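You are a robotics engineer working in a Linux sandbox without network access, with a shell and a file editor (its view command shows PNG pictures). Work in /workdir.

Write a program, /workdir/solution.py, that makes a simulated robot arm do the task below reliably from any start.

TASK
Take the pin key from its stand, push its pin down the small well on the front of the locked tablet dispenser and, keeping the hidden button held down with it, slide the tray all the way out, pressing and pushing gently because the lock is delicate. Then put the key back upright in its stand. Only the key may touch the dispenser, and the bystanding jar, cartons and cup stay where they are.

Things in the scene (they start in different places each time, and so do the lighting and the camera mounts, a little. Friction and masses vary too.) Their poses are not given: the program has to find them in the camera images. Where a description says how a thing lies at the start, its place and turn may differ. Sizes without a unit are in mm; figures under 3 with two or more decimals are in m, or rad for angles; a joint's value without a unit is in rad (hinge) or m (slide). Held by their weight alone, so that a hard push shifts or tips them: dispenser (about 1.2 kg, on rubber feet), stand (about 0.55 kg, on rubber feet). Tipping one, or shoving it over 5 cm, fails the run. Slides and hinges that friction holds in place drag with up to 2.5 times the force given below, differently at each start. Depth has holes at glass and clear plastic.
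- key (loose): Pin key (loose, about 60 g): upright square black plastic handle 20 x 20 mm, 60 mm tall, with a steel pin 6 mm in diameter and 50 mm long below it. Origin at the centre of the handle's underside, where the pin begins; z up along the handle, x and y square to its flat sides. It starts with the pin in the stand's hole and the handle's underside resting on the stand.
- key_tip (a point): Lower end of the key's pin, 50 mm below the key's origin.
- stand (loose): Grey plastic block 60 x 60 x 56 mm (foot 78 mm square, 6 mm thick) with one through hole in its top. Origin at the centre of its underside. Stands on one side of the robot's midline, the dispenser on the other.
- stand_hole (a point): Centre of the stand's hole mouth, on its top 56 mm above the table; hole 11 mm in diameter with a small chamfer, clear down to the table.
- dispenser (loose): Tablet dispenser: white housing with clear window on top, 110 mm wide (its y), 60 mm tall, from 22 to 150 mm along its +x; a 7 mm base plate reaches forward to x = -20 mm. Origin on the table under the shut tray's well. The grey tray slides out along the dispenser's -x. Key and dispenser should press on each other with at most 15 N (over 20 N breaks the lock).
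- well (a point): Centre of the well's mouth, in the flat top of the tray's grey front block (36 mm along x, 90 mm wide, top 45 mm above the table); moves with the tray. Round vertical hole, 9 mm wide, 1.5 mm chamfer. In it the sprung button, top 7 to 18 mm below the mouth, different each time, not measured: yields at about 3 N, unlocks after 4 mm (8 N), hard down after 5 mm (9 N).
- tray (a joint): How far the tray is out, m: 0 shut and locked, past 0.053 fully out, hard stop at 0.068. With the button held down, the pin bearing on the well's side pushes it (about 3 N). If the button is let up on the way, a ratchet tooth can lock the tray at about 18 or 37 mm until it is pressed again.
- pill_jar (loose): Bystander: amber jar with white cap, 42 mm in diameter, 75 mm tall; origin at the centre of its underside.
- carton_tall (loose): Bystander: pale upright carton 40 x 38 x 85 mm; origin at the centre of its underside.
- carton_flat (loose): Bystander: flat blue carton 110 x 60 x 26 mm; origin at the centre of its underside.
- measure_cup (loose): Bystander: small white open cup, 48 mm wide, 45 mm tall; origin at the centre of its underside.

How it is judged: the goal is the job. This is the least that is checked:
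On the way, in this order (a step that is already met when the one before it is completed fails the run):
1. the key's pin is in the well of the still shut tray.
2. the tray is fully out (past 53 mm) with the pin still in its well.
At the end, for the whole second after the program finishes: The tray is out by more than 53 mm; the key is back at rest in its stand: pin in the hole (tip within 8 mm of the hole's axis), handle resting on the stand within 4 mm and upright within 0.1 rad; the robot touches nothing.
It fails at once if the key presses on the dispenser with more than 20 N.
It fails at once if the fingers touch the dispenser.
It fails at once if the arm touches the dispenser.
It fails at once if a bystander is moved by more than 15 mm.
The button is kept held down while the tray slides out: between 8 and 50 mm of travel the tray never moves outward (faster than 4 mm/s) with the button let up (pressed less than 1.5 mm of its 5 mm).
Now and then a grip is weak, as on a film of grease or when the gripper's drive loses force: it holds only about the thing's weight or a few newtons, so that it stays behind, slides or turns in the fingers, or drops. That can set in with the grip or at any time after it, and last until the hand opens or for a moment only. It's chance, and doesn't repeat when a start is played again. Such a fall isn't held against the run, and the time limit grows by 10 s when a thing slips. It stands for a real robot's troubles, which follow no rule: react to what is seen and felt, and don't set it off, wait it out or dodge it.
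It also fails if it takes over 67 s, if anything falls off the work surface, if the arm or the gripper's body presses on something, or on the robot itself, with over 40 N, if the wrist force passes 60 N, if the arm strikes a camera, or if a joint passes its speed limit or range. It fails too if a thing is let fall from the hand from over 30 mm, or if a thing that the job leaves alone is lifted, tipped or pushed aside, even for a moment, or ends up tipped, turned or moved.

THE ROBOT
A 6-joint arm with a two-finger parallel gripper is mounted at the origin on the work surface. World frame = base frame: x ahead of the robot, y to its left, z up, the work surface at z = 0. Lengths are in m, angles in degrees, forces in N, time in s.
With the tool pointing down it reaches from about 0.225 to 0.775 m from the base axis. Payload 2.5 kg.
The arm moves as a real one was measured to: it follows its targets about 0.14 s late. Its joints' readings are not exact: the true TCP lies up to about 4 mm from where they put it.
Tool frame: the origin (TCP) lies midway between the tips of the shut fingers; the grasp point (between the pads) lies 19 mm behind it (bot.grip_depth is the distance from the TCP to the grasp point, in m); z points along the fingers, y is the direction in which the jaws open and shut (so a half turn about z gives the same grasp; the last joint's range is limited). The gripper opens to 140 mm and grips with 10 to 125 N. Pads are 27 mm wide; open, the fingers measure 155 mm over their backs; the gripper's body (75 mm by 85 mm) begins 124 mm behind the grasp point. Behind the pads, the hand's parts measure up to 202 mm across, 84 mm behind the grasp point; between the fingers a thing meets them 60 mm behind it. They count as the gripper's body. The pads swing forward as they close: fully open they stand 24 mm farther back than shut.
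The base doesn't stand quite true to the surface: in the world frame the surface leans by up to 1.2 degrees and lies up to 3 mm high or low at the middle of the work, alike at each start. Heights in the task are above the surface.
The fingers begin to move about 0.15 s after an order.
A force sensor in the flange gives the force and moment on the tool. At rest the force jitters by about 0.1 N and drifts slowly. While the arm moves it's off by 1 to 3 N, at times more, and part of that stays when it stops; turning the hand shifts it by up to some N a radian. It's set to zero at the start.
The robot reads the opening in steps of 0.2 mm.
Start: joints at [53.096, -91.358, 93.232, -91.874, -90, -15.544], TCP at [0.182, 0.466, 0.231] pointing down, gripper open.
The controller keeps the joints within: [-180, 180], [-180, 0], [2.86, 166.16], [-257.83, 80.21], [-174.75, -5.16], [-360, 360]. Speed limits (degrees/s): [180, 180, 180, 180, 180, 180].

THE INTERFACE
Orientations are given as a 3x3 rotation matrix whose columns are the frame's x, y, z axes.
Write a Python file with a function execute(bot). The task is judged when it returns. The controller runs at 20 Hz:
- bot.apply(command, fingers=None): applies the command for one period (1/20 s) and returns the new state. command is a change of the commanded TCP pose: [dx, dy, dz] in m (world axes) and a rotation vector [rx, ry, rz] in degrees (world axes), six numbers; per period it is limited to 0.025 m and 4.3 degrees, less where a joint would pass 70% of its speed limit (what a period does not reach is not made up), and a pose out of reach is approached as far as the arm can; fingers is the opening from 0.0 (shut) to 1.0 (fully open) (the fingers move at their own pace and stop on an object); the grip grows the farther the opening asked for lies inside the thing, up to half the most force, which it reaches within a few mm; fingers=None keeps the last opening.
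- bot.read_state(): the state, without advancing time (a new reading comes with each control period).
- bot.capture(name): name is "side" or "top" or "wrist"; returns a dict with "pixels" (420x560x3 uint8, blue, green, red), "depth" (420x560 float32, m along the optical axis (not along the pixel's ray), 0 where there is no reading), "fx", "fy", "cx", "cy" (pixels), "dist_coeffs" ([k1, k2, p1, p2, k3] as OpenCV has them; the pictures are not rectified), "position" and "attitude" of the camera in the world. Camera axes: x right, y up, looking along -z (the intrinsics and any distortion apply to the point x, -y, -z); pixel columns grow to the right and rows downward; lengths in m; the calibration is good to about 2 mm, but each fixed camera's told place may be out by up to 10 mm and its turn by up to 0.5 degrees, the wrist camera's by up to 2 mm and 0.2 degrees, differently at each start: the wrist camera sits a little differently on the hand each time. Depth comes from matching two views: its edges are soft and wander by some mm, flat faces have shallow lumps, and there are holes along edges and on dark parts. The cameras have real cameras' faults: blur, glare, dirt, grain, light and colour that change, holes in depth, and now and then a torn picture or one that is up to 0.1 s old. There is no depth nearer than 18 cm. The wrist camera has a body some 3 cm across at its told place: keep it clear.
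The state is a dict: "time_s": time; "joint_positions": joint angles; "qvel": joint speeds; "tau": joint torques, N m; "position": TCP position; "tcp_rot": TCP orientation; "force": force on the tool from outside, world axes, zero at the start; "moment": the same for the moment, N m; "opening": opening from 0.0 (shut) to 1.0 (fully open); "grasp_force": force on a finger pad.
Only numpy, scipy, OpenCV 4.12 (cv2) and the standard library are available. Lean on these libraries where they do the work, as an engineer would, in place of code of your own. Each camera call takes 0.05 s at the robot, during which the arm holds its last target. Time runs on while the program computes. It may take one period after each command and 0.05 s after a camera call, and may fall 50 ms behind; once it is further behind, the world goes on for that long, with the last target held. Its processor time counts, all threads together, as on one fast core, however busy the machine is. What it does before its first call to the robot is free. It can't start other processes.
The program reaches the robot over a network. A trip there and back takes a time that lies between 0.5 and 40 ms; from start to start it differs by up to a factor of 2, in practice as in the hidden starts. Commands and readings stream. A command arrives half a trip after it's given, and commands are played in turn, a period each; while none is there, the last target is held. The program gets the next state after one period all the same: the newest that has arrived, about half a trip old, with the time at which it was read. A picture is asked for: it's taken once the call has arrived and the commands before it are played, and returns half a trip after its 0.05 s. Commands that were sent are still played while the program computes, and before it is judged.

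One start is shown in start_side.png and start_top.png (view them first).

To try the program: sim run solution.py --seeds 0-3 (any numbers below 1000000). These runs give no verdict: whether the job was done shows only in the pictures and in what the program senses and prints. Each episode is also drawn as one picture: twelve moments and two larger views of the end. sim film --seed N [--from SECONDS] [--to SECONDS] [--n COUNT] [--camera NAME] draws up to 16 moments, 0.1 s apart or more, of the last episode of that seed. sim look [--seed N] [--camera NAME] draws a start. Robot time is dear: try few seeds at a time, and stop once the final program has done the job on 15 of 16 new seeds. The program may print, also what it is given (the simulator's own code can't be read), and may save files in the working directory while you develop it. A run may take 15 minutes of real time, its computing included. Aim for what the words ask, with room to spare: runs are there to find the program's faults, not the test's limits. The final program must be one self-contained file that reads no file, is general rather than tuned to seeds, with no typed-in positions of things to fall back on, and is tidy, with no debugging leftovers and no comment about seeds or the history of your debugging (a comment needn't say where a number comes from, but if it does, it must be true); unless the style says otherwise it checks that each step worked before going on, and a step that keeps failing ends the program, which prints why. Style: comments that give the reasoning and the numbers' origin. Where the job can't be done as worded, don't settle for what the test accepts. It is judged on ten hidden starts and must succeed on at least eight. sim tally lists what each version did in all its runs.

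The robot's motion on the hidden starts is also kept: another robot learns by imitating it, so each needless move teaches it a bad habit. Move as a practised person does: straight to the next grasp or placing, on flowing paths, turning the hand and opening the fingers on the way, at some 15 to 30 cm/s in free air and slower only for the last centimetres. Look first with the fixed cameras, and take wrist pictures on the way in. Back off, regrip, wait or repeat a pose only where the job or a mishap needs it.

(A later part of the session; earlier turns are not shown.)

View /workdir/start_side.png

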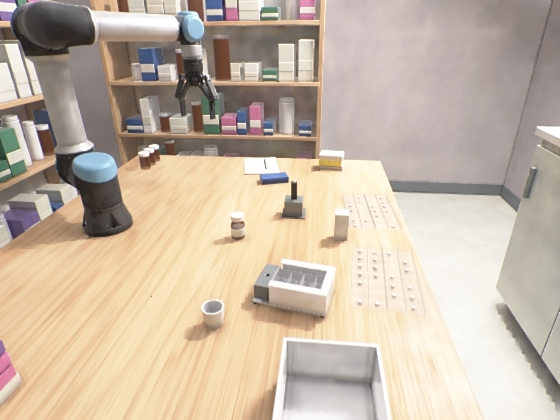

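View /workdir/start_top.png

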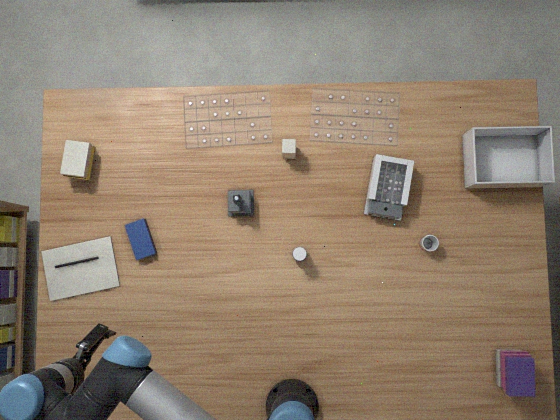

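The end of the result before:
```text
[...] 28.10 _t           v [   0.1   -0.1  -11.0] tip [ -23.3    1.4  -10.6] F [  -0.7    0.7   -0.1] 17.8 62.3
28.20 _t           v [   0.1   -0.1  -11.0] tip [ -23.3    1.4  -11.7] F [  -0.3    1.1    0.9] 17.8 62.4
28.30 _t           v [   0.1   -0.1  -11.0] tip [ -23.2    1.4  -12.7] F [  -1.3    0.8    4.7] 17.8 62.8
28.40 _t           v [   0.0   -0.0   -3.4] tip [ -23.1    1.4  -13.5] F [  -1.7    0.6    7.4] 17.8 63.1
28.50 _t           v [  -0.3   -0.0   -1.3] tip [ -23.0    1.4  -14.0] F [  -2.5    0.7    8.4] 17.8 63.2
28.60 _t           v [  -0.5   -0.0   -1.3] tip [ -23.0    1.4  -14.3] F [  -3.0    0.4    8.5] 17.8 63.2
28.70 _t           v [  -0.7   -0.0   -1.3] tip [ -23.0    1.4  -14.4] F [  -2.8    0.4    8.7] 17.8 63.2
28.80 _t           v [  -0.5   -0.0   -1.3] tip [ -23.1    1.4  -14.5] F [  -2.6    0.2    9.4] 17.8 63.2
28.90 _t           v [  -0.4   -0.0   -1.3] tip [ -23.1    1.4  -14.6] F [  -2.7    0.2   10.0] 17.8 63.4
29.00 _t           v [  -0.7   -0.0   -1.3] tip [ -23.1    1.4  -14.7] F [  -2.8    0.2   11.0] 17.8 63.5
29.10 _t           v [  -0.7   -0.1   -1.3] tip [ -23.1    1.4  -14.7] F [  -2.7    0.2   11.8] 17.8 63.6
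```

```bash
cd /workdir; python3 - <<'E'
s=open('solution.py').read()
def rep(a,b):
    global s
    assert s.count(a)==1,a
    s=s.replace(a,b)
def between(a,b,new):
    global s
    i=s.index(a);j=s.index(b,i);s=s[:i]+new+s[j:]
between("        # Stopping at 3 N from","    # ---- The dispenser",'''        # The chamfer catches a tip that is up to 3 mm off. Should the tip land on the rim instead,
        # it tries 2.5 mm to each side, first along the camera's less certain direction.
        start, x, y = arm.pose[:3].copy(), heading(arm.pose[3]), heading(arm.pose[3] + np.pi / 2)
        for side in (None, y, -y, x, -x):
            if side is not None:
                arm.follow(arm.head_for(start + 0.0025 * side))
                arm.dwell(0.1)
            for _ in range(40):
                push = self.push()
                if self.tip()[2] < hole[2] - 0.003:
                    return
                # Turning back at 3 N from 6 mm/s peaks at about 7 N.
                if push[2] > 3.0:
                    arm.tick((start[2] - arm.pose[2]) * UP)
                    arm.dwell(0.1)
                    break
                arm.tick(give_way(push, 1.0) - speed * np.clip(1.5 - push[2] / 2, 0.3, 1) * PERIOD * UP)
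        raise Retry("the pin does not go into the hole")

''')
rep('''                arm.tick(give_way(push, 1.0) - speed * np.clip(1.5 - push[2] / 2, 0.3, 1) * PERIOD * UP)
''','''                sink = speed * np.clip(1.5 - push[2] / 2, 0.3, 1)
                arm.tick(give_way(push, 1.0) - sink * PERIOD * UP)
''')
rep("for tick in range(160)","for _ in range(160)")
rep('''                # After a new grip in the well the button may be partly down from the outset.
                touched = depth - (max(push[2] - 3.0, 0) / BUTTON_RATE if tick == 0 else 0)
''','''                touched = depth
''')
rep('''            # The sensor may be 1 N out, so the stroke must agree that the button is down.
            if push[2] > HOLD_FORCE - 0.3 and stroke > 0.0045:
''','''            # The sensor may be 1 N out, so a short stroke needs 1 N more to count as down. It is
            # short when the tray is partly out: the button then rises only about half way.
            if stroke > 0.0015 and push[2] > HOLD_FORCE + (-0.3 if stroke > 0.0045 else 0.7):
''')
rep('''                # Take back the travel that is ordered but not yet made, and 1 mm of load.
                arm.tick(((arm.position - arm.pose[:3]) @ out - 0.001) * out)
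''','''                # Take back the travel that is ordered but not yet made, and a little of the load.
                arm.tick(-(0.08 * speed + 0.0007) * out + 0.0004 * UP)
''')
rep("Dropped)) else 3","Dropped)) else 4")
open('solution.py','w').write(s)
E
sed -i 's/e=\[0,.009,.0037\]\[S\[.n.\]\] if S\[.n.\]<3 else 0/e=.0042 if S["n"]==1 else 0/' f3.py
cat solution.py hook.py f3.py > dev3.py; sim run dev3.py --seeds 40-41 > log; python3 sm.py log;  python3 - <<'E'
import pickle,numpy as np
for f in('59759','99139'):
    L=[l for l in pickle.load(open(f'd/r{f}.pkl','rb'))['log'] if l[4] and abs(l[4][0][2]+.008)<.012];F=[np.linalg.norm(l[4][1]) for l in L];print(max(F),L[np.argmax(F)][3]['time_s'])
E
cat solution.py hook.py f2.py > dev2.py; sim run dev2.py --seeds 27 > log2; python3 sm.py log2
```

```text
seed 40: ran (28.71 s, 0.11 s of it while the program computed)
  peaks : {'wrist_N': 10.88, 'joint_speed': 0.23}
    INJECTED aim error 0.0042
    15.7 s: the key let the button up; gripping anew
    tray out by 62 mm
    Done: the tray is out and the key is back in its stand.
    d/r59759.pkl 
seed 41: ran (31.57 s, 0.11 s of it while the program computed)
  peaks : {'wrist_N': 10.78, 'joint_speed': 0.29}
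    INJECTED aim error 0.0042
    17.7 s: the key let the button up; gripping anew
    tray out by 60 mm
    Done: the tray is out and the key is back in its stand.
    d/r99139.pkl 
2 run
12.076385788765954 20.3
11.695322607015683 22.2083
seed 27: ran (45.71 s, 0.17 s of it while the program computed)
  peaks : {'wrist_N': 11.49, 'joint_speed': 0.44}
    injected 8.8167 0.624311365720132 0.4363323129985824
    8.8 s: INJECTED
    25.3 s: the fingers have lost their force
    tray out by 62 mm
    Done: the tray is out and the key is back in its stand.
    d/r74031.pkl enter 2.5s max|F| 2.6 | press 1.8s max|F| 9.8 | slide 3.8s max|F| 12.7 minFz 7.4 Fx 7.9 Fy 2.2 | ease_ 0.1s max|F| 12.4 | put_b 3.6s max|F| 9.5
1 run
```

```bash
cd /workdir; awk 'length>100{print "LONG "FNR}' solution.py; sed -n '1,/^class Job/p' solution.py; sim run solution.py --seeds 100-115 > final.log; python3 sm.py final.log; grep drawn final.log | head -3
```

```text
"""Open the tablet dispenser with the pin key, then put the key back in its stand.

The top camera finds the stand and the dispenser to a centimetre or two. The wrist camera then
measures both the held key and the hole it must enter, so that the errors of the camera's mount
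and of the arm's joints cancel. The last millimetres go by force. The grip is watched throughout
(finger force, opening, pictures) and renewed when it fails.

Units are m, rad, N and s. Positions are in the "level" frame: the world frame turned about the
robot's base until the table is horizontal. The hand frame has its origin at the TCP, x along the
jaws' travel, y towards the wrist camera and z up the fingers.
"""
import copy

import cv2
import numpy as np
from scipy.spatial.transform import Rotation

# Sizes from the task's description.
HANDLE_HALF, HANDLE_LENGTH, PIN_LENGTH = 0.010, 0.060, 0.050
STAND_TOP, WELL_TOP, HOUSING_TOP = 0.056, 0.045, 0.060
TRAY_OUT = 0.053
BUTTON_RATE = 1200.0        # N/m: 3 N to 9 N over 5 mm
DEEPEST_BUTTON = 0.018
FULL_OPENING = 0.140
PERIOD = 0.05

# Measured in wrist pictures: the bright cap on the handle, and how large the holes look (their
# bore plus the shaded part of the chamfer).
CAP_RADIUS, CAP_RISE = 0.0057, 0.0025
WELL_RADIUS, STAND_HOLE_RADIUS = 0.005, 0.0058
KEY_LENGTH = CAP_RISE + HANDLE_LENGTH + PIN_LENGTH

# Where the cap should be in the hand. 42 mm up puts the grasp point amid 40 mm of gripped handle;
# the wrist camera sees the jaws' midline at x = -2 mm on average.
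CAP_IN_HAND = np.array([-0.002, 0.0, 0.042])
OPEN = 0.056 / FULL_OPENING  # 18 mm to spare on each side, and the fingers stay above the stand
CARRY_HEIGHT = 0.115        # of the pin's tip: 30 mm over the tallest bystander
FAST = 0.27                 # in free air
PULL = 0.064                # less 2 mm of play and flex, leaves the tray 6 mm short of its stop
HOLD_FORCE = 9.6            # just beyond the 9 N at which the button is hard down
FIRM_SQUEEZE = 45.0         # a sound grip reads about 61 N

UP = np.array([0.0, 0.0, 1.0])
TOOL_IN_HAND = np.array([[0.0, 1, 0], [1, 0, 0], [0, 0, -1]])


class Failure(Exception):
    """The job cannot go on."""


class Retry(Exception):
    """A step went wrong in a way that another try may cure."""


class Slipped(Retry):
    """The key moved in the fingers."""


class Dropped(Retry):
    """The key has left the fingers."""


class Missing(Retry):
    """The key is not standing in its stand."""


def heading(angle):
    return np.array([np.cos(angle), np.sin(angle), 0.0])


def attitude(yaw, lean):
    """The hand's frame: turned by yaw about the vertical, then leant about the jaws' travel."""
    return Rotation.from_euler("ZX", [yaw, lean]).as_matrix()


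def wrap(angle, period):
    return (angle + period / 2) % period - period / 2


def yaw_facing(bearing):
    """The yaw that puts the wrist camera on this side, within half a turn of -90 degrees: that
    is about the middle of the last joint's range."""
    return wrap(bearing, 2 * np.pi) - np.pi / 2


# ---------------------------------------------------------------------------------------------
# Seeing
# ---------------------------------------------------------------------------------------------

class View:
    """One picture from the top or the wrist camera (neither has lens distortion)."""

    def __init__(self, shot, level):
        self.depth = shot["depth"]
        grey = cv2.medianBlur(cv2.cvtColor(shot["pixels"], cv2.COLOR_BGR2GRAY), 3)
        # On a log scale an edge has the same strength in dim light as in bright.
        self.tone = np.log(grey.astype(np.float32) + 10)
        self.origin = level @ shot["position"]
        self.axes = level @ shot["attitude"] * [1, -1, -1]
        self.focal = np.array([shot["fx"], shot["fy"]])
        self.centre = np.array([shot["cx"], shot["cy"]])
        self.plane = self._fit_table()

    def _fit_table(self):
        points = self.cloud(6)
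        points = points[(self.depth[::6, ::6] > 0) & (abs(points[..., 2]) < 0.03)]
        if len(points) < 300:
            raise Retry("the table is not in the picture")
        basis = np.c_[points[:, :2], np.ones(len(points))]
        keep = np.ones(len(points), bool)
        for _ in range(5):
            plane = np.linalg.lstsq(basis[keep], points[keep, 2], rcond=None)[0]
            error = abs(basis @ plane - points[:, 2])
            keep = error <= 3 * np.median(error)
        return plane

    def seen_from(self, origin, axes):
        """The same picture with all positions given in another frame."""
        view = copy.copy(self)
        view.origin, view.axes = axes.T @ (self.origin - origin), axes.T @ self.axes
        return view

    def above_table(self, point, height):
        return np.r_[point[:2], point[:2] @ self.plane[:2] + self.plane[2] + height]

    def heights(self, points):
        return points[..., 2] - points[..., :2] @ self.plane[:2] - self.plane[2]

    def rays(self, pixels):
        flat = (pixels - self.centre) / self.focal
        return np.concatenate([flat, np.ones_like(flat[..., :1])], -1) @ self.axes.T

    def project(self, points):
        local = (points - self.origin) @ self.axes
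        return local[..., :2] / local[..., 2:] * self.focal + self.centre

    def cloud(self, stride=1):
        rows, columns = self.depth.shape
        pixels = np.dstack(np.meshgrid(np.arange(0, columns, stride), np.arange(0, rows, stride)))
        return self.origin + self.rays(pixels) * self.depth[::stride, ::stride, None]

    def sample(self, points, image=None):
        """Tone (or another image) at an array of 3D points."""
        pixels = self.project(points).astype(np.float32).reshape(-1, points.shape[-2], 2)
        image = self.tone if image is None else image
        values = cv2.remap(image, pixels, None, cv2.INTER_LINEAR, borderMode=cv2.BORDER_REPLICATE)
        return values.reshape(points.shape[:-1] + image.shape[2:])

    def surface_at(self, point):
        """Where the line of sight through a point meets a surface; None in a depth hole."""
        pixel = self.project(point)
        u, v = np.maximum(np.round(pixel).astype(int), 4)
        patch = self.depth[v - 4:v + 5, u - 4:u + 5]
        if np.count_nonzero(patch) < 15:
            return None
        return self.origin + self.rays(pixel) * np.median(patch[patch > 0])


def grid(centre, half, cell):
    """A horizontal square of points, indexed by x and then y."""
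    n = round(half / cell)
    x, y = np.mgrid[-n:n + 1, -n:n + 1] * cell
    return centre + np.dstack([x, y, 0 * x])


def peak(score):
    return np.unravel_index(score.argmax(), score.shape)


def survey(view):
    """Rough stand position, well position and dispenser yaw from the top camera."""
    seen, height = view.depth > 0, view.heights(view.cloud())
    layers = np.dstack([~seen, seen & (height > 0.03) & (height < 0.135),
                        np.where(seen, height.clip(0, 0.135), 0), view.tone]).astype(np.float32)
    # Map everything ahead of the robot at the height of the stand's and the housing's tops.
    cell = 0.003
    points = grid(view.above_table(np.array([0.5, 0.0]), STAND_TOP), 0.7, cell)[100:-100]
    hole, raised, height, tone = cv2.split(view.sample(points, layers))
    reach = np.hypot(points[..., 0], points[..., 1])
    in_front = (reach > 0.225) & (reach < 0.85) & (points[..., 0] > reach * np.cos(np.radians(65)))
    offsets = grid(np.zeros(3), 0.12, cell)
    radius = np.linalg.norm(offsets, axis=2)

    def mean(image, inner, outer):
        ring = ((radius >= inner) & (radius < outer)).astype(np.float32)
        return cv2.filter2D(image, -1, ring / ring.sum())

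    # The dispenser's clear window is the only hole in the depth with a raised rim.
    score = mean(hole, 0, 0.03) * mean(raised, 0.042, 0.075) * in_front
    if score.max() < 0.22:      # it scores about 0.5
        raise Retry("the top camera does not show the dispenser")
    near = grid(points[peak(score)], 0.15, cell)
    patch = np.ascontiguousarray(view.sample(near, layers)[..., :2])
    window_x = 0.080        # the window, 116 by 74 mm in the top pictures, starts at x = 22 mm

    def match(yaw):
        x, y = offsets @ heading(yaw) + window_x, abs(offsets @ heading(yaw + np.pi / 2))

        def box(start, end, half_width):
            inside = np.minimum(np.minimum(x - start, end - x), half_width - y)
            return np.clip(inside / cell + 0.5, 0, 1)

        window = box(0.022, 0.138, 0.037)
        body = np.maximum(box(0.022, 0.150, 0.055), box(-0.018, 0.030, 0.045))
        template = np.dstack([window, body - window]).astype(np.float32)
        fit = cv2.matchTemplate(patch, template, cv2.TM_CCORR_NORMED)
        return *best_match(near, fit), yaw

    def best(yaws):
        return max(map(match, yaws), key=lambda fit: fit[1])

    # The outline is nearly the same both ways round: find the axis first, then the tray's end.
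    _, _, yaw = best(np.radians(np.arange(-90, 90, 12)))
    centre, _, yaw = best(yaw + np.radians([-8, -4, 0, 4, 8, 172, 176, 180, 184, 188]))

    # Beside it, the stand is the only island that is 60 mm across and carries a peak, the key.
    # The tall carton and the jar come nearest, but are narrower and paler.
    def raised_share(inner, outer):
        return mean(raised, inner, outer) / (mean(1 - hole, inner, outer) + 0.1)

    island = raised_share(0.020, 0.032) * (1 - raised_share(0.05, 0.06))
    peaked = np.clip((cv2.dilate(height, np.ones((11, 11))) - 0.065) / 0.025, 0, 1)
    darker = np.clip(4 * (mean(tone, 0.05, 0.06) - mean(tone, 0, 0.028)), 0, 1)
    apart = np.linalg.norm(points - centre, axis=2) > 0.11
    score = island * peaked * (0.5 + 0.5 * darker) * in_front * apart
    if score.max() < 0.35:      # it scores 0.55 to 0.9, other things under 0.3
        raise Retry("the top camera does not show the stand")
    return points[peak(score)], centre - window_x * heading(yaw), wrap(yaw, 2 * np.pi)


def best_match(points, score):
    """The grid point under a template's centre where it matched best, and that match."""
    margin = (len(points) - len(score)) // 2
    return points[tuple(np.add(peak(score), margin))], score.max()


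def find_hole(view, near, height, radius, search):
    """Centre of a hole's mouth at a known height above the table: a dark disc on plain grey."""
    cell, extent = 0.0004, radius + 0.003
    distance = np.linalg.norm(grid(np.zeros(3), extent, cell), axis=2)
    template = np.clip((distance - radius) / 0.0006, -1, 1).astype(np.float32)
    points = grid(view.above_table(near, height), search + extent, cell)
    # Bright spots under 7 mm are erased first: the button and the chamfer often glint.
    spot = cv2.getStructuringElement(cv2.MORPH_ELLIPSE, (17, 17))
    tone = cv2.morphologyEx(view.sample(points), cv2.MORPH_OPEN, spot)
    centre, match = best_match(points, cv2.matchTemplate(tone, template, cv2.TM_CCOEFF_NORMED))
    if match < 0.6:         # a hole scores 0.8 or more
        raise Retry("the hole is not to be seen")
    return centre


def match_cap(view, near, search):
    """Place and match (up to 1) of a cap-sized ring of edges, at near's height, bright inside.

    Only the edges' directions count: in the hand's shade the cap is barely brighter than the
    handle, and far dimmer than things beside it.
    """
    cell, extent = 0.0004, CAP_RADIUS + 0.0012
    offsets = grid(np.zeros(3), extent, cell)[..., :2]
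    distance = np.linalg.norm(offsets, axis=2, keepdims=True)
    ring = abs(distance - CAP_RADIUS) < 0.0007
    template = (-offsets / (distance + 1e-9) * ring / ring.sum()).astype(np.float32)
    points = grid(near, search + extent, cell)
    slope = np.dstack(np.gradient(cv2.GaussianBlur(view.sample(points), (0, 0), 1.5)))
    slope /= np.linalg.norm(slope, axis=2, keepdims=True) + 0.005
    return best_match(points, cv2.matchTemplate(slope, template, cv2.TM_CCORR))


def find_cap(view, near, search, normal=UP):
    """Centre of the key's cap, or None: its direction from the picture, its distance from depth.

    Where depth is missing, the cap is taken to lie in the plane through `near` with this normal.
    """
    def fix_distance(point):
        surface, ray = view.surface_at(point), point - view.origin
        if surface is not None:
            return surface
        return view.origin + ray * ((near - view.origin) @ normal) / (ray @ normal)

    centre, _ = match_cap(view, near, search)
    centre, match = match_cap(view, fix_distance(centre), 0.001)
    if match < 0.65:        # a cap scores over 0.9
        return None
    # Reflections shade the cap unevenly and pull the match aside; a circle through its edge
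    # is not misled by them.
    spokes = np.array([heading(a) for a in np.radians(np.arange(0, 360, 10))])
    radii = CAP_RADIUS + np.linspace(-0.0018, 0.0018, 37)
    profile = view.sample(centre + spokes[:, None] * radii[:, None])
    edge = radii[3:-3][(profile[:, :-6] - profile[:, 6:]).argmax(1)]
    basis, keep = np.c_[spokes[:, :2], np.ones(len(spokes))], np.ones(len(spokes), bool)
    for _ in range(3):
        circle = np.linalg.lstsq(basis[keep], edge[keep], rcond=None)[0]
        error = abs(basis @ circle - edge)
        keep = error <= 2.5 * np.median(error)
    return fix_distance(centre + np.r_[circle[:2], 0])


def key_yaw(view, cap):
    """Turn of the standing key, modulo 90 degrees, from the edges of its handle."""
    yaws = np.radians(np.arange(360))
    normals = np.array([heading(a) for a in yaws])
    sides = np.cross(UP, normals)[:, None] * np.linspace(-0.008, 0.008, 17)[:, None]
    across = np.arange(HANDLE_HALF - 0.002, HANDLE_HALF + 0.0025, 0.0005)

    def edge_strength(centre):
        profile = np.array([view.sample(centre + normals[:, None] * r + sides) for r in across])
        return np.linalg.norm((profile[2:] - profile[:-2]).mean(2), axis=0)

    top = cap - CAP_RISE * UP
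    facing = normals @ (view.origin - top) > 0.02
    score = edge_strength(top) + facing * edge_strength(top - HANDLE_LENGTH * UP)
    return yaws[score.reshape(4, 90).sum(0).argmax()]


def dispenser_yaw(view, well, rough):
    """The yaw at which the housing's long edge and the tray block's edges are sharpest."""
    def sharpness(yaw):
        x, y = heading(yaw), heading(yaw + np.pi / 2)
        total = 0
        # Only the half nearer the camera is used: the hand hides the other.
        for along, span, normal, offsets, rise in (
                (x, (0.030, 0.140), y, (0.025, 0.062), HOUSING_TOP - WELL_TOP),
                (y, (0.008, 0.042), x, (-0.024, 0.024), 0.0)):
            points = (well + rise * UP + np.arange(*offsets, 0.0007)[:, None, None] * normal
                      + np.arange(*span, 0.002)[:, None] * along)
            total += np.sum(np.diff(view.sample(points).sum(1)) ** 2)
        return total

    return max(rough + np.radians(np.arange(-9, 9.1, 0.3)), key=sharpness)


def find_lying_key(view, near, search):
    """Centre of the handle of a key that lies on the table, and the direction of its pin."""
    cloud = view.cloud()
    height = np.where(view.depth > 0, view.heights(cloud), 0).astype(np.float32)
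    points = grid(view.above_table(near, 2 * HANDLE_HALF), search, 0.001)
    level, tone = view.sample(points, height), view.sample(points)
    flat_top = ((level > 0.015) & (level < 0.025)).astype(np.uint8)
    flat_top = cv2.morphologyEx(flat_top, cv2.MORPH_CLOSE, np.ones((3, 3)))
    flat_top = cv2.morphologyEx(flat_top, cv2.MORPH_OPEN, np.ones((9, 9)))
    count, labels = cv2.connectedComponents(flat_top)
    for label in range(1, count):
        face = points[labels == label]
        variance, axes = np.linalg.eigh(np.cov(face[:, :2].T))
        width, length = np.sqrt(12 * variance)      # of an evenly filled rectangle
        if not (0.012 < width < 0.030 and 0.048 < length < 0.072
                and np.median(tone[labels == label]) < np.median(tone)):
            continue
        centre, axis = face.mean(0), np.r_[axes[:, 1], 0]
        # The pin shows as a low ridge beyond one end of the handle.
        ridge = cloud[(height > 0.004) & (height < 0.016)] - centre
        along = (ridge @ axis)[abs(ridge @ np.cross(UP, axis)) < 0.006]
        votes = np.sign(along[(abs(along) > 0.042) & (abs(along) < 0.078)]).sum()
        if abs(votes) > 20:
            return view.above_table(centre, HANDLE_HALF), axis * np.sign(votes)
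    raise Retry("the key is not to be seen lying on the table")


def hand_fits(view, position, axes):
    """Whether the part-open hand can take this pose beside what stands on the table."""
    # Soft depth edges, the fingers' own among them, leave points in mid-air.
    solid = cv2.morphologyEx(view.depth, cv2.MORPH_GRADIENT, np.ones((3, 3))) < 0.01
    cloud = view.cloud(2)[(solid & (view.depth > 0))[::2, ::2]]
    height = view.heights(cloud)
    x, y, z = ((cloud[(height > 0.024) & (height < 0.1)] - position) @ axes).T
    # The hand widens behind the 6 cm fingers, and thickens where its body begins, at 14 cm.
    hit = (abs(x) < np.where(z < 0.06, 0.045, 0.08)) & (abs(y) < np.where(z < 0.135, 0.022, 0.042))
    wrist_reach = np.hypot(*(position + 0.35 * axes[:, 2])[:2])
    return hit.sum() < 10 and 0.225 < wrist_reach < 0.82


class Grip:
    """How the key lies in the hand: its cap's place, and its lean about the jaws' travel."""

    def __init__(self, cap, lean=0.0):
        self.cap, self.lean = cap, lean
        self.slanted = abs(lean) > 0.5      # picked up from the table; good only for the stand
        self.tip = cap - KEY_LENGTH * attitude(0, lean)[:, 2]


def find_grip(view, expected):
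    """Measure the held key in a view given in the hand's frame; None if it is not there."""
    cap = find_cap(view, expected.cap, 0.012, normal=heading(0))     # the jaws fix its x
    if cap is None or abs(cap[0]) > 0.006 or not 0 < cap[2] < 0.075:
        return None
    # The pin mirrors its surroundings and is hard to see, but the dark handle's lower edge is not.
    leans = np.radians(np.arange(-12, 12.01, 0.1))
    # That edge is rounded, so its outline lies a little inside the handle's 20 mm.
    edge = np.array([[x, HANDLE_HALF - 0.0008, -CAP_RISE - HANDLE_LENGTH]
                     for x in np.linspace(-0.007, 0.007, 15)])
    turns = Rotation.from_rotvec(np.outer(leans, [1, 0, 0])).as_matrix()
    profile = view.sample(cap + edge @ turns.transpose(0, 2, 1))
    step = np.median(profile[10:] - profile[:-10], axis=1)
    step = np.convolve(step, np.ones(5) / 5, "same")
    return Grip(cap, leans[5 + step.argmax()] if step.max() > 0.08 else expected.lean)


# ---------------------------------------------------------------------------------------------
# Moving
# ---------------------------------------------------------------------------------------------

class Stroke:
    """A smooth displacement of (x, y, z, yaw, lean): speed up, cruise, slow down."""

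    def __init__(self, delta, speed):
        distance, turn = np.linalg.norm(delta[:3]), abs(delta[3:]).sum()
        # Mean acceleration stays under 0.7 m/s2, and turning under 60 of the 86 degrees/s allowed.
        cruise = max(distance / speed, turn / np.radians(60), np.sqrt(distance / 0.7), 0.15)
        ramp = min(cruise, max(distance / cruise / 0.7, 0.3))
        times = np.arange(PERIOD / 2, cruise + ramp, PERIOD)
        rise = np.clip(np.minimum(times, cruise + ramp - times) / ramp, 0, 1)
        weights = np.sin(rise * np.pi / 2) ** 2
        self.steps = list(np.outer(weights / weights.sum(), delta))


class Arm:
    """Streams the sum of overlapping strokes, so that corners and corrections blend in."""

    def __init__(self, bot):
        self.bot = bot
        self.level = np.eye(3)
        self.strokes = []
        self.fingers = None
        self.holding = False
        self._read(bot.read_state())
        # The wrist camera's depth gives the table's lean to some 0.3 degrees.
        view = self.look()
        self.mount = self.axes.T @ (view.origin - self.position), self.axes.T @ view.axes
        self.level = Rotation.from_rotvec([-view.plane[1], view.plane[0], 0]).as_matrix()
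        self._read(bot.read_state())
        self.pose = np.r_[self.position, np.arctan2(self.axes[1, 0], self.axes[0, 0]), 0]
        self.sent_axes = self.axes

    def _read(self, state):
        self.time = state["time_s"]
        self.position = self.level @ state["position"]
        self.axes = self.level @ state["tcp_rot"] @ TOOL_IN_HAND
        self.force = self.level @ state["force"]
        self.gap = state["opening"] * FULL_OPENING
        self.squeeze = state["grasp_force"]

    def look(self, camera="wrist"):
        shot = self.bot.capture(camera)
        if camera == "top":
            # Glare punches holes in the depth, in other places each time: fill them from a twin.
            twin = self.bot.capture(camera)["depth"]
            shot = dict(shot, depth=np.where(shot["depth"] > 0, shot["depth"], twin))
        return View(shot, self.level)

    def in_hand(self, view):
        """A wrist view in the frame that the hand had when the picture was taken."""
        axes = view.axes @ self.mount[1].T
        return view.seen_from(view.origin - axes @ self.mount[0], axes)

    @property
    def goal(self):
        return self.pose + sum(sum(stroke.steps) for stroke in self.strokes)

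    def head_for(self, position, yaw=None, lean=None, speed=FAST):
        """Add the stroke that takes the present goal to a new one, and return it."""
        goal = self.goal
        target = np.r_[position, goal[3] if yaw is None else yaw, goal[4] if lean is None else lean]
        self.strokes.append(Stroke(target - goal, speed))
        return self.strokes[-1]

    def head_to_height(self, z, speed=FAST):
        return self.head_for(np.r_[self.goal[:2], z], speed=speed)

    def tick(self, shift=(0, 0, 0)):
        """One control period of the strokes, plus an extra shift."""
        step = np.r_[shift, 0.0, 0.0] + sum(stroke.steps.pop(0) for stroke in self.strokes)
        self.strokes = [stroke for stroke in self.strokes if stroke.steps]
        # What exceeds the controller's limits would be lost, so it is carried over instead.
        excess = max(np.linalg.norm(step[:3]) / 0.02, np.linalg.norm(step[3:]) / np.radians(3.8))
        if excess > 1:
            self.strokes.append(Stroke(step - step / excess, FAST))
            step /= excess
        self.pose = self.pose + step
        axes = attitude(*self.pose[3:])
        turn = Rotation.from_matrix(axes @ self.sent_axes.T).as_rotvec(degrees=True)
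        self.sent_axes = axes
        self._read(self.bot.apply(np.r_[step[:3] @ self.level, turn @ self.level], self.fingers))
        if self.holding and self.gap < 0.012:
            self.holding = False
            raise Dropped("the key left the fingers")

    def follow(self, stroke, overlap=0.0):
        """Move on until the stroke has only `overlap` seconds left."""
        while len(stroke.steps) > round(overlap / PERIOD):
            self.tick()

    def dwell(self, seconds):
        for _ in range(round(seconds / PERIOD)):
            self.tick()

    def finish(self):
        while self.strokes:
            self.tick()

    def halt(self):
        self.strokes = []

    def close(self):
        """Shut the fingers on the handle; they start 0.15 s late. Its flats read 16 to 20 mm."""
        self.fingers = 0.0
        self.dwell(0.25)
        for _ in range(14):
            before = self.gap, self.squeeze
            self.tick()
            if self.gap < 0.03 and before[0] - self.gap < 0.0003 and self.squeeze - before[1] < 3:
                break
        if not 0.014 < self.gap < 0.0225:
            raise Slipped(f"the fingers closed to {self.gap * 1000:.0f} mm, not on the key's flats")
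        self.holding = True

    def open(self):
        self.fingers, self.holding = OPEN, False
        self.dwell(0.25)


# ---------------------------------------------------------------------------------------------
# The job
# ---------------------------------------------------------------------------------------------

def sight(arm, measure, camera="wrist"):
    """Measure something in a new picture; a torn or blurred one is simply taken again."""
    for tries_left in (2, 1, 0):
        try:
            return measure(arm.look(camera))
        except Retry:
            if not tries_left:
                raise
            arm.dwell(0.15)


def give_way(push, slack):
    """One period's sideways shift that eases a sideways force beyond the slack.

    Sideways the arm gives about 1 mm to 3 N and answers 0.2 s late, which bounds the gain.
    """
    size = np.hypot(*push[:2])
    return np.r_[push[:2], 0] / max(size, 1e-6) * np.clip(size - slack, 0, 4) * 0.0008 * PERIOD


class Job:
seed 100: ran (26.47 s, 0.08 s of it while the program computed)
  peaks : {'wrist_N': 11.85, 'joint_speed': 0.32}
    tray out by 62 mm
    Done: the tray is out and the key is back in its stand.
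seed 101: ran (24.35 s, 0.07 s of it while the program computed)
  peaks : {'wrist_N': 11.6, 'joint_speed': 0.26}
    tray out by 62 mm
    Done: the tray is out and the key is back in its stand.
seed 102: ran (25.31 s, 0.08 s of it while the program computed)
  peaks : {'wrist_N': 10.31, 'joint_speed': 0.33}
    tray out by 63 mm
    Done: the tray is out and the key is back in its stand.
seed 103: ran (22.26 s, 0.08 s of it while the program computed)
  peaks : {'wrist_N': 11.0, 'joint_speed': 0.32}
    tray out by 63 mm
    Done: the tray is out and the key is back in its stand.
seed 104: ran (24.46 s, 0.07 s of it while the program computed)
  peaks : {'wrist_N': 11.48, 'joint_speed': 0.3}
    tray out by 62 mm
    Done: the tray is out and the key is back in its stand.
seed 105: ran (25.62 s, 0.08 s of it while the program computed)
  peaks : {'wrist_N': 10.76, 'joint_speed': 0.27}
    tray out by 62 mm
    Done: the tray is out and the key is back in its stand.
seed 106: ran (23.92 s, 0.07 s of it while the program computed)
  peaks : {'wrist_N': 11.58, 'joint_speed': 0.22}
    tray out by 61 mm
    Done: the tray is out and the key is back in its stand.
seed 107: ran (26.66 s, 0.08 s of it while the program computed)
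  peaks : {'wrist_N': 10.96, 'joint_speed': 0.27}
    tray out by 63 mm
    Done: the tray is out and the key is back in its stand.
seed 108: ran (24.6 s, 0.06 s of it while the program computed)
  peaks : {'wrist_N': 10.11, 'joint_speed': 0.3}
    tray out by 61 mm
    Done: the tray is out and the key is back in its stand.
seed 109: ran (24.21 s, 0.07 s of it while the program computed)
  peaks : {'wrist_N': 11.03, 'joint_speed': 0.24}
    tray out by 63 mm
    Done: the tray is out and the key is back in its stand.
seed 110: ran (23.55 s, 0.07 s of it while the program computed)
  peaks : {'wrist_N': 11.19, 'joint_speed': 0.25}
    tray out by 62 mm
    Done: the tray is out and the key is back in its stand.
seed 111: ran (26.23 s, 0.08 s of it while the program computed)
  peaks : {'wrist_N': 11.95, 'joint_speed': 0.31}
    tray out by 62 mm
    Done: the tray is out and the key is back in its stand.
seed 112: ran (27.52 s, 0.07 s of it while the program computed)
  peaks : {'wrist_N': 10.14, 'joint_speed': 0.33}
    tray out by 62 mm
    Done: the tray is out and the key is back in its stand.
seed 113: ran (25.01 s, 0.07 s of it while the program computed)
  peaks : {'wrist_N': 11.43, 'joint_speed': 0.32}
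    tray out by 62 mm
    Done: the tray is out and the key is back in its stand.
seed 114: ran (24.81 s, 0.07 s of it while the program computed)
  peaks : {'wrist_N': 11.39, 'joint_speed': 0.3}
    tray out by 61 mm
    Done: the tray is out and the key is back in its stand.
seed 115: ran (26.44 s, 0.07 s of it while the program computed)
  peaks : {'wrist_N': 12.3, 'joint_speed': 0.32}
    4.5 s: the fingers have lost their force
    tray out by 61 mm
    Done: the tray is out and the key is back in its stand.
16 run
seed 100 drawn, picture: /workdir/pics/film_68_100.png
seed 101 drawn, picture: /workdir/pics/film_68_101.png
seed 102 drawn, picture: /workdir/pics/film_68_102.png
```

```bash
cd /workdir; sim tally | tail -5; python3 - <<'E'
import cv2,glob,numpy as np
ims=[]
for s in range(100,116):
    f=glob.glob(f'pics/film_*_{s}.png')
    if not f:print('none',s);continue
    im=cv2.imread(f[0]);a=np.hstack([im[790:990,230:430],cv2.resize(im[780:1020,720:1080],(300,200))]);cv2.putText(a,str(s),(3,18),0,.6,(0,0,255),2);ims.append(a)
while len(ims)%4:ims.append(ims[0]*0)
cv2.imwrite('o.png',np.vstack([np.hstack(ims[i:i+4]) for i in range(0,len(ims),4)]))
E
```

View /workdir/o.png

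```text
version 13, dev.py: 10 runs, on seeds 21,30-38; peak wrist force 12 N, highest fall 0 mm, largest shift of a thing to be left alone 0 mm
version 14, dev3.py: 2 runs, on seeds 40-41; peak wrist force 15 N, highest fall 0 mm, largest shift of a thing to be left alone 0 mm
version 15, dev3.py: 2 runs, on seeds 40-41; peak wrist force 11 N, highest fall 1 mm, largest shift of a thing to be left alone 0 mm
version 16, dev2.py: 1 runs, on seeds 27; peak wrist force 12 N, highest fall 13 mm, largest shift of a thing to be left alone 0 mm
version 17, solution.py as it stands: 16 runs, on seeds 100-115; peak wrist force 12 N, highest fall 0 mm, largest shift of a thing to be left alone 0 mm
```

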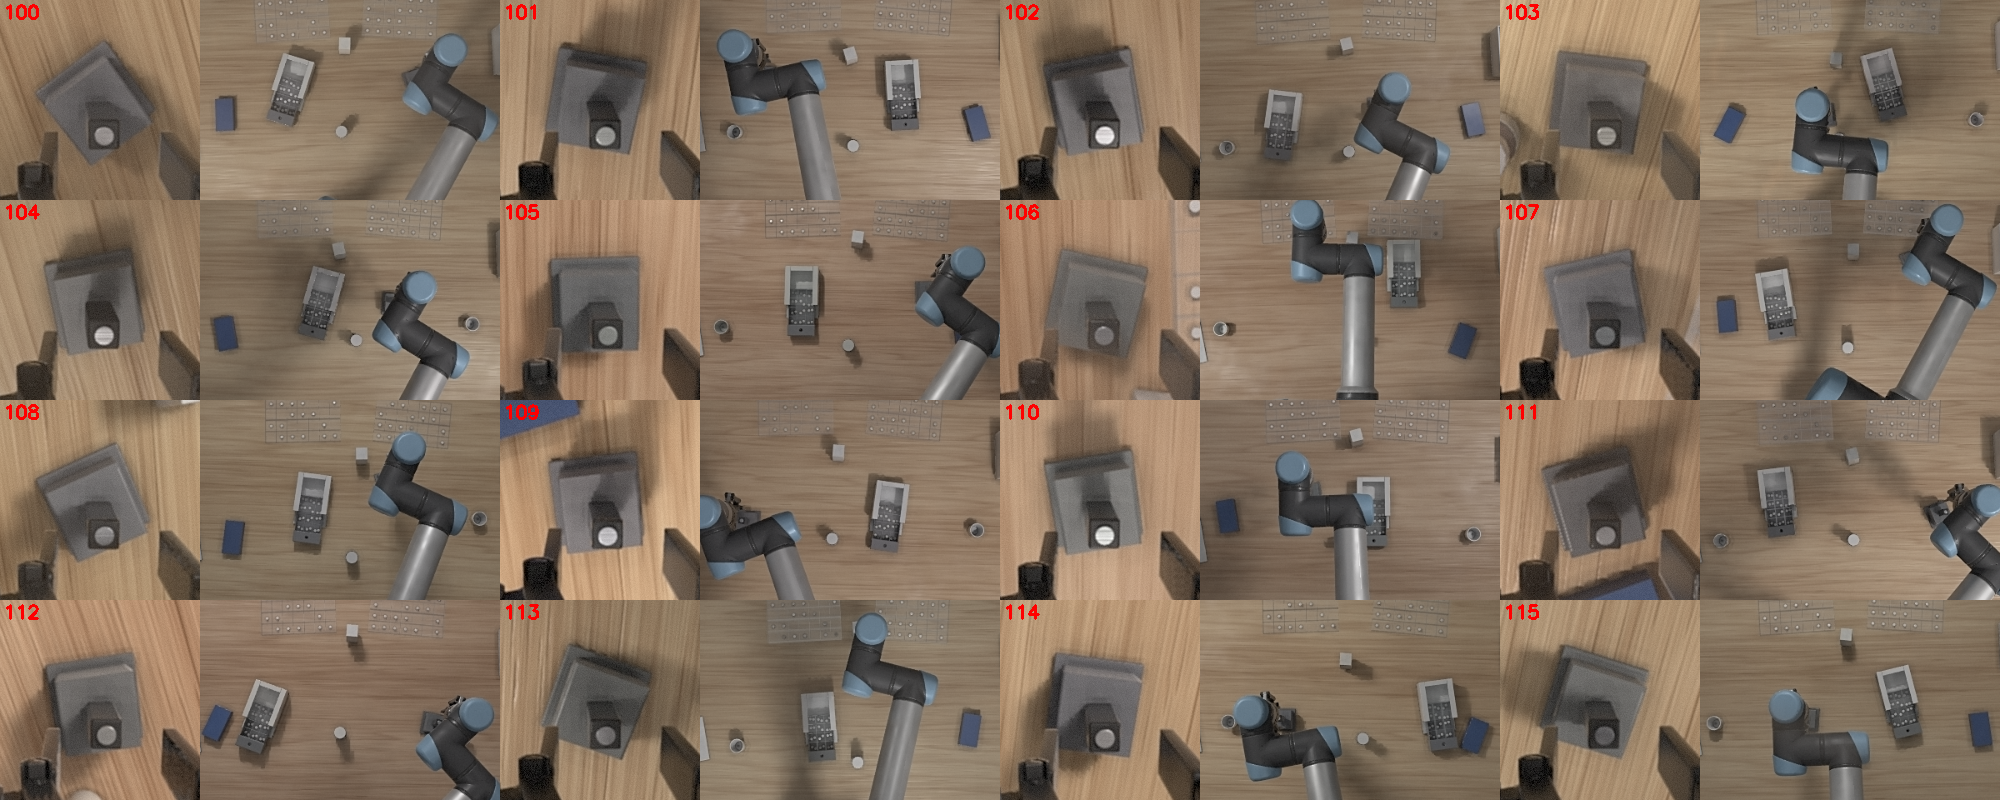

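```bash
cd /workdir; sim tally; grep -nE "DBG|seed|pickle|open\('" solution.py; mkdir -p dev && mv *.py log* final.log o.png w.png top.png side.png d dev/ && mv dev/solution.py .; ls
```

```text
versions 1-5: 14 runs
version 6, dev.py: 6 runs, on seeds 10-15; peak wrist force 12 N, highest fall 0 mm, largest shift of a thing to be left alone 0 mm
version 7, dev.py: 6 runs, on seeds 11,16-20; peak wrist force 12 N, highest fall 0 mm, largest shift of a thing to be left alone 0 mm
version 8, dev1.py: 2 runs, on seeds 21-22; peak wrist force 11 N, highest fall 0 mm, largest shift of a thing to be left alone 0 mm
version 9, dev2.py: 1 runs, on seeds 23; peak wrist force 4 N, highest fall 10 mm, largest shift of a thing to be left alone 1 mm
version 10, dev2.py: 3 runs, on seeds 23-25; peak wrist force 5 N, highest fall 16 mm, largest shift of a thing to be left alone 1 mm
version 11, dev2.py: 3 runs, on seeds 24-26; peak wrist force 12 N, highest fall 16 mm, largest shift of a thing to be left alone 0 mm
version 12, dev2.py: 2 runs, on seeds 24,27; peak wrist force 12 N, highest fall 13 mm, largest shift of a thing to be left alone 0 mm
version 13, dev.py: 10 runs, on seeds 21,30-38; peak wrist force 12 N, highest fall 0 mm, largest shift of a thing to be left alone 0 mm
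version 14, dev3.py: 2 runs, on seeds 40-41; peak wrist force 15 N, highest fall 0 mm, largest shift of a thing to be left alone 0 mm
version 15, dev3.py: 2 runs, on seeds 40-41; peak wrist force 11 N, highest fall 1 mm, largest shift of a thing to be left alone 0 mm
version 16, dev2.py: 1 runs, on seeds 27; peak wrist force 12 N, highest fall 13 mm, largest shift of a thing to be left alone 0 mm
version 17, solution.py as it stands: 16 runs, on seeds 100-115; peak wrist force 12 N, highest fall 0 mm, largest shift of a thing to be left alone 0 mm
dev
pics
solution.py
start_side.png
start_top.png
```

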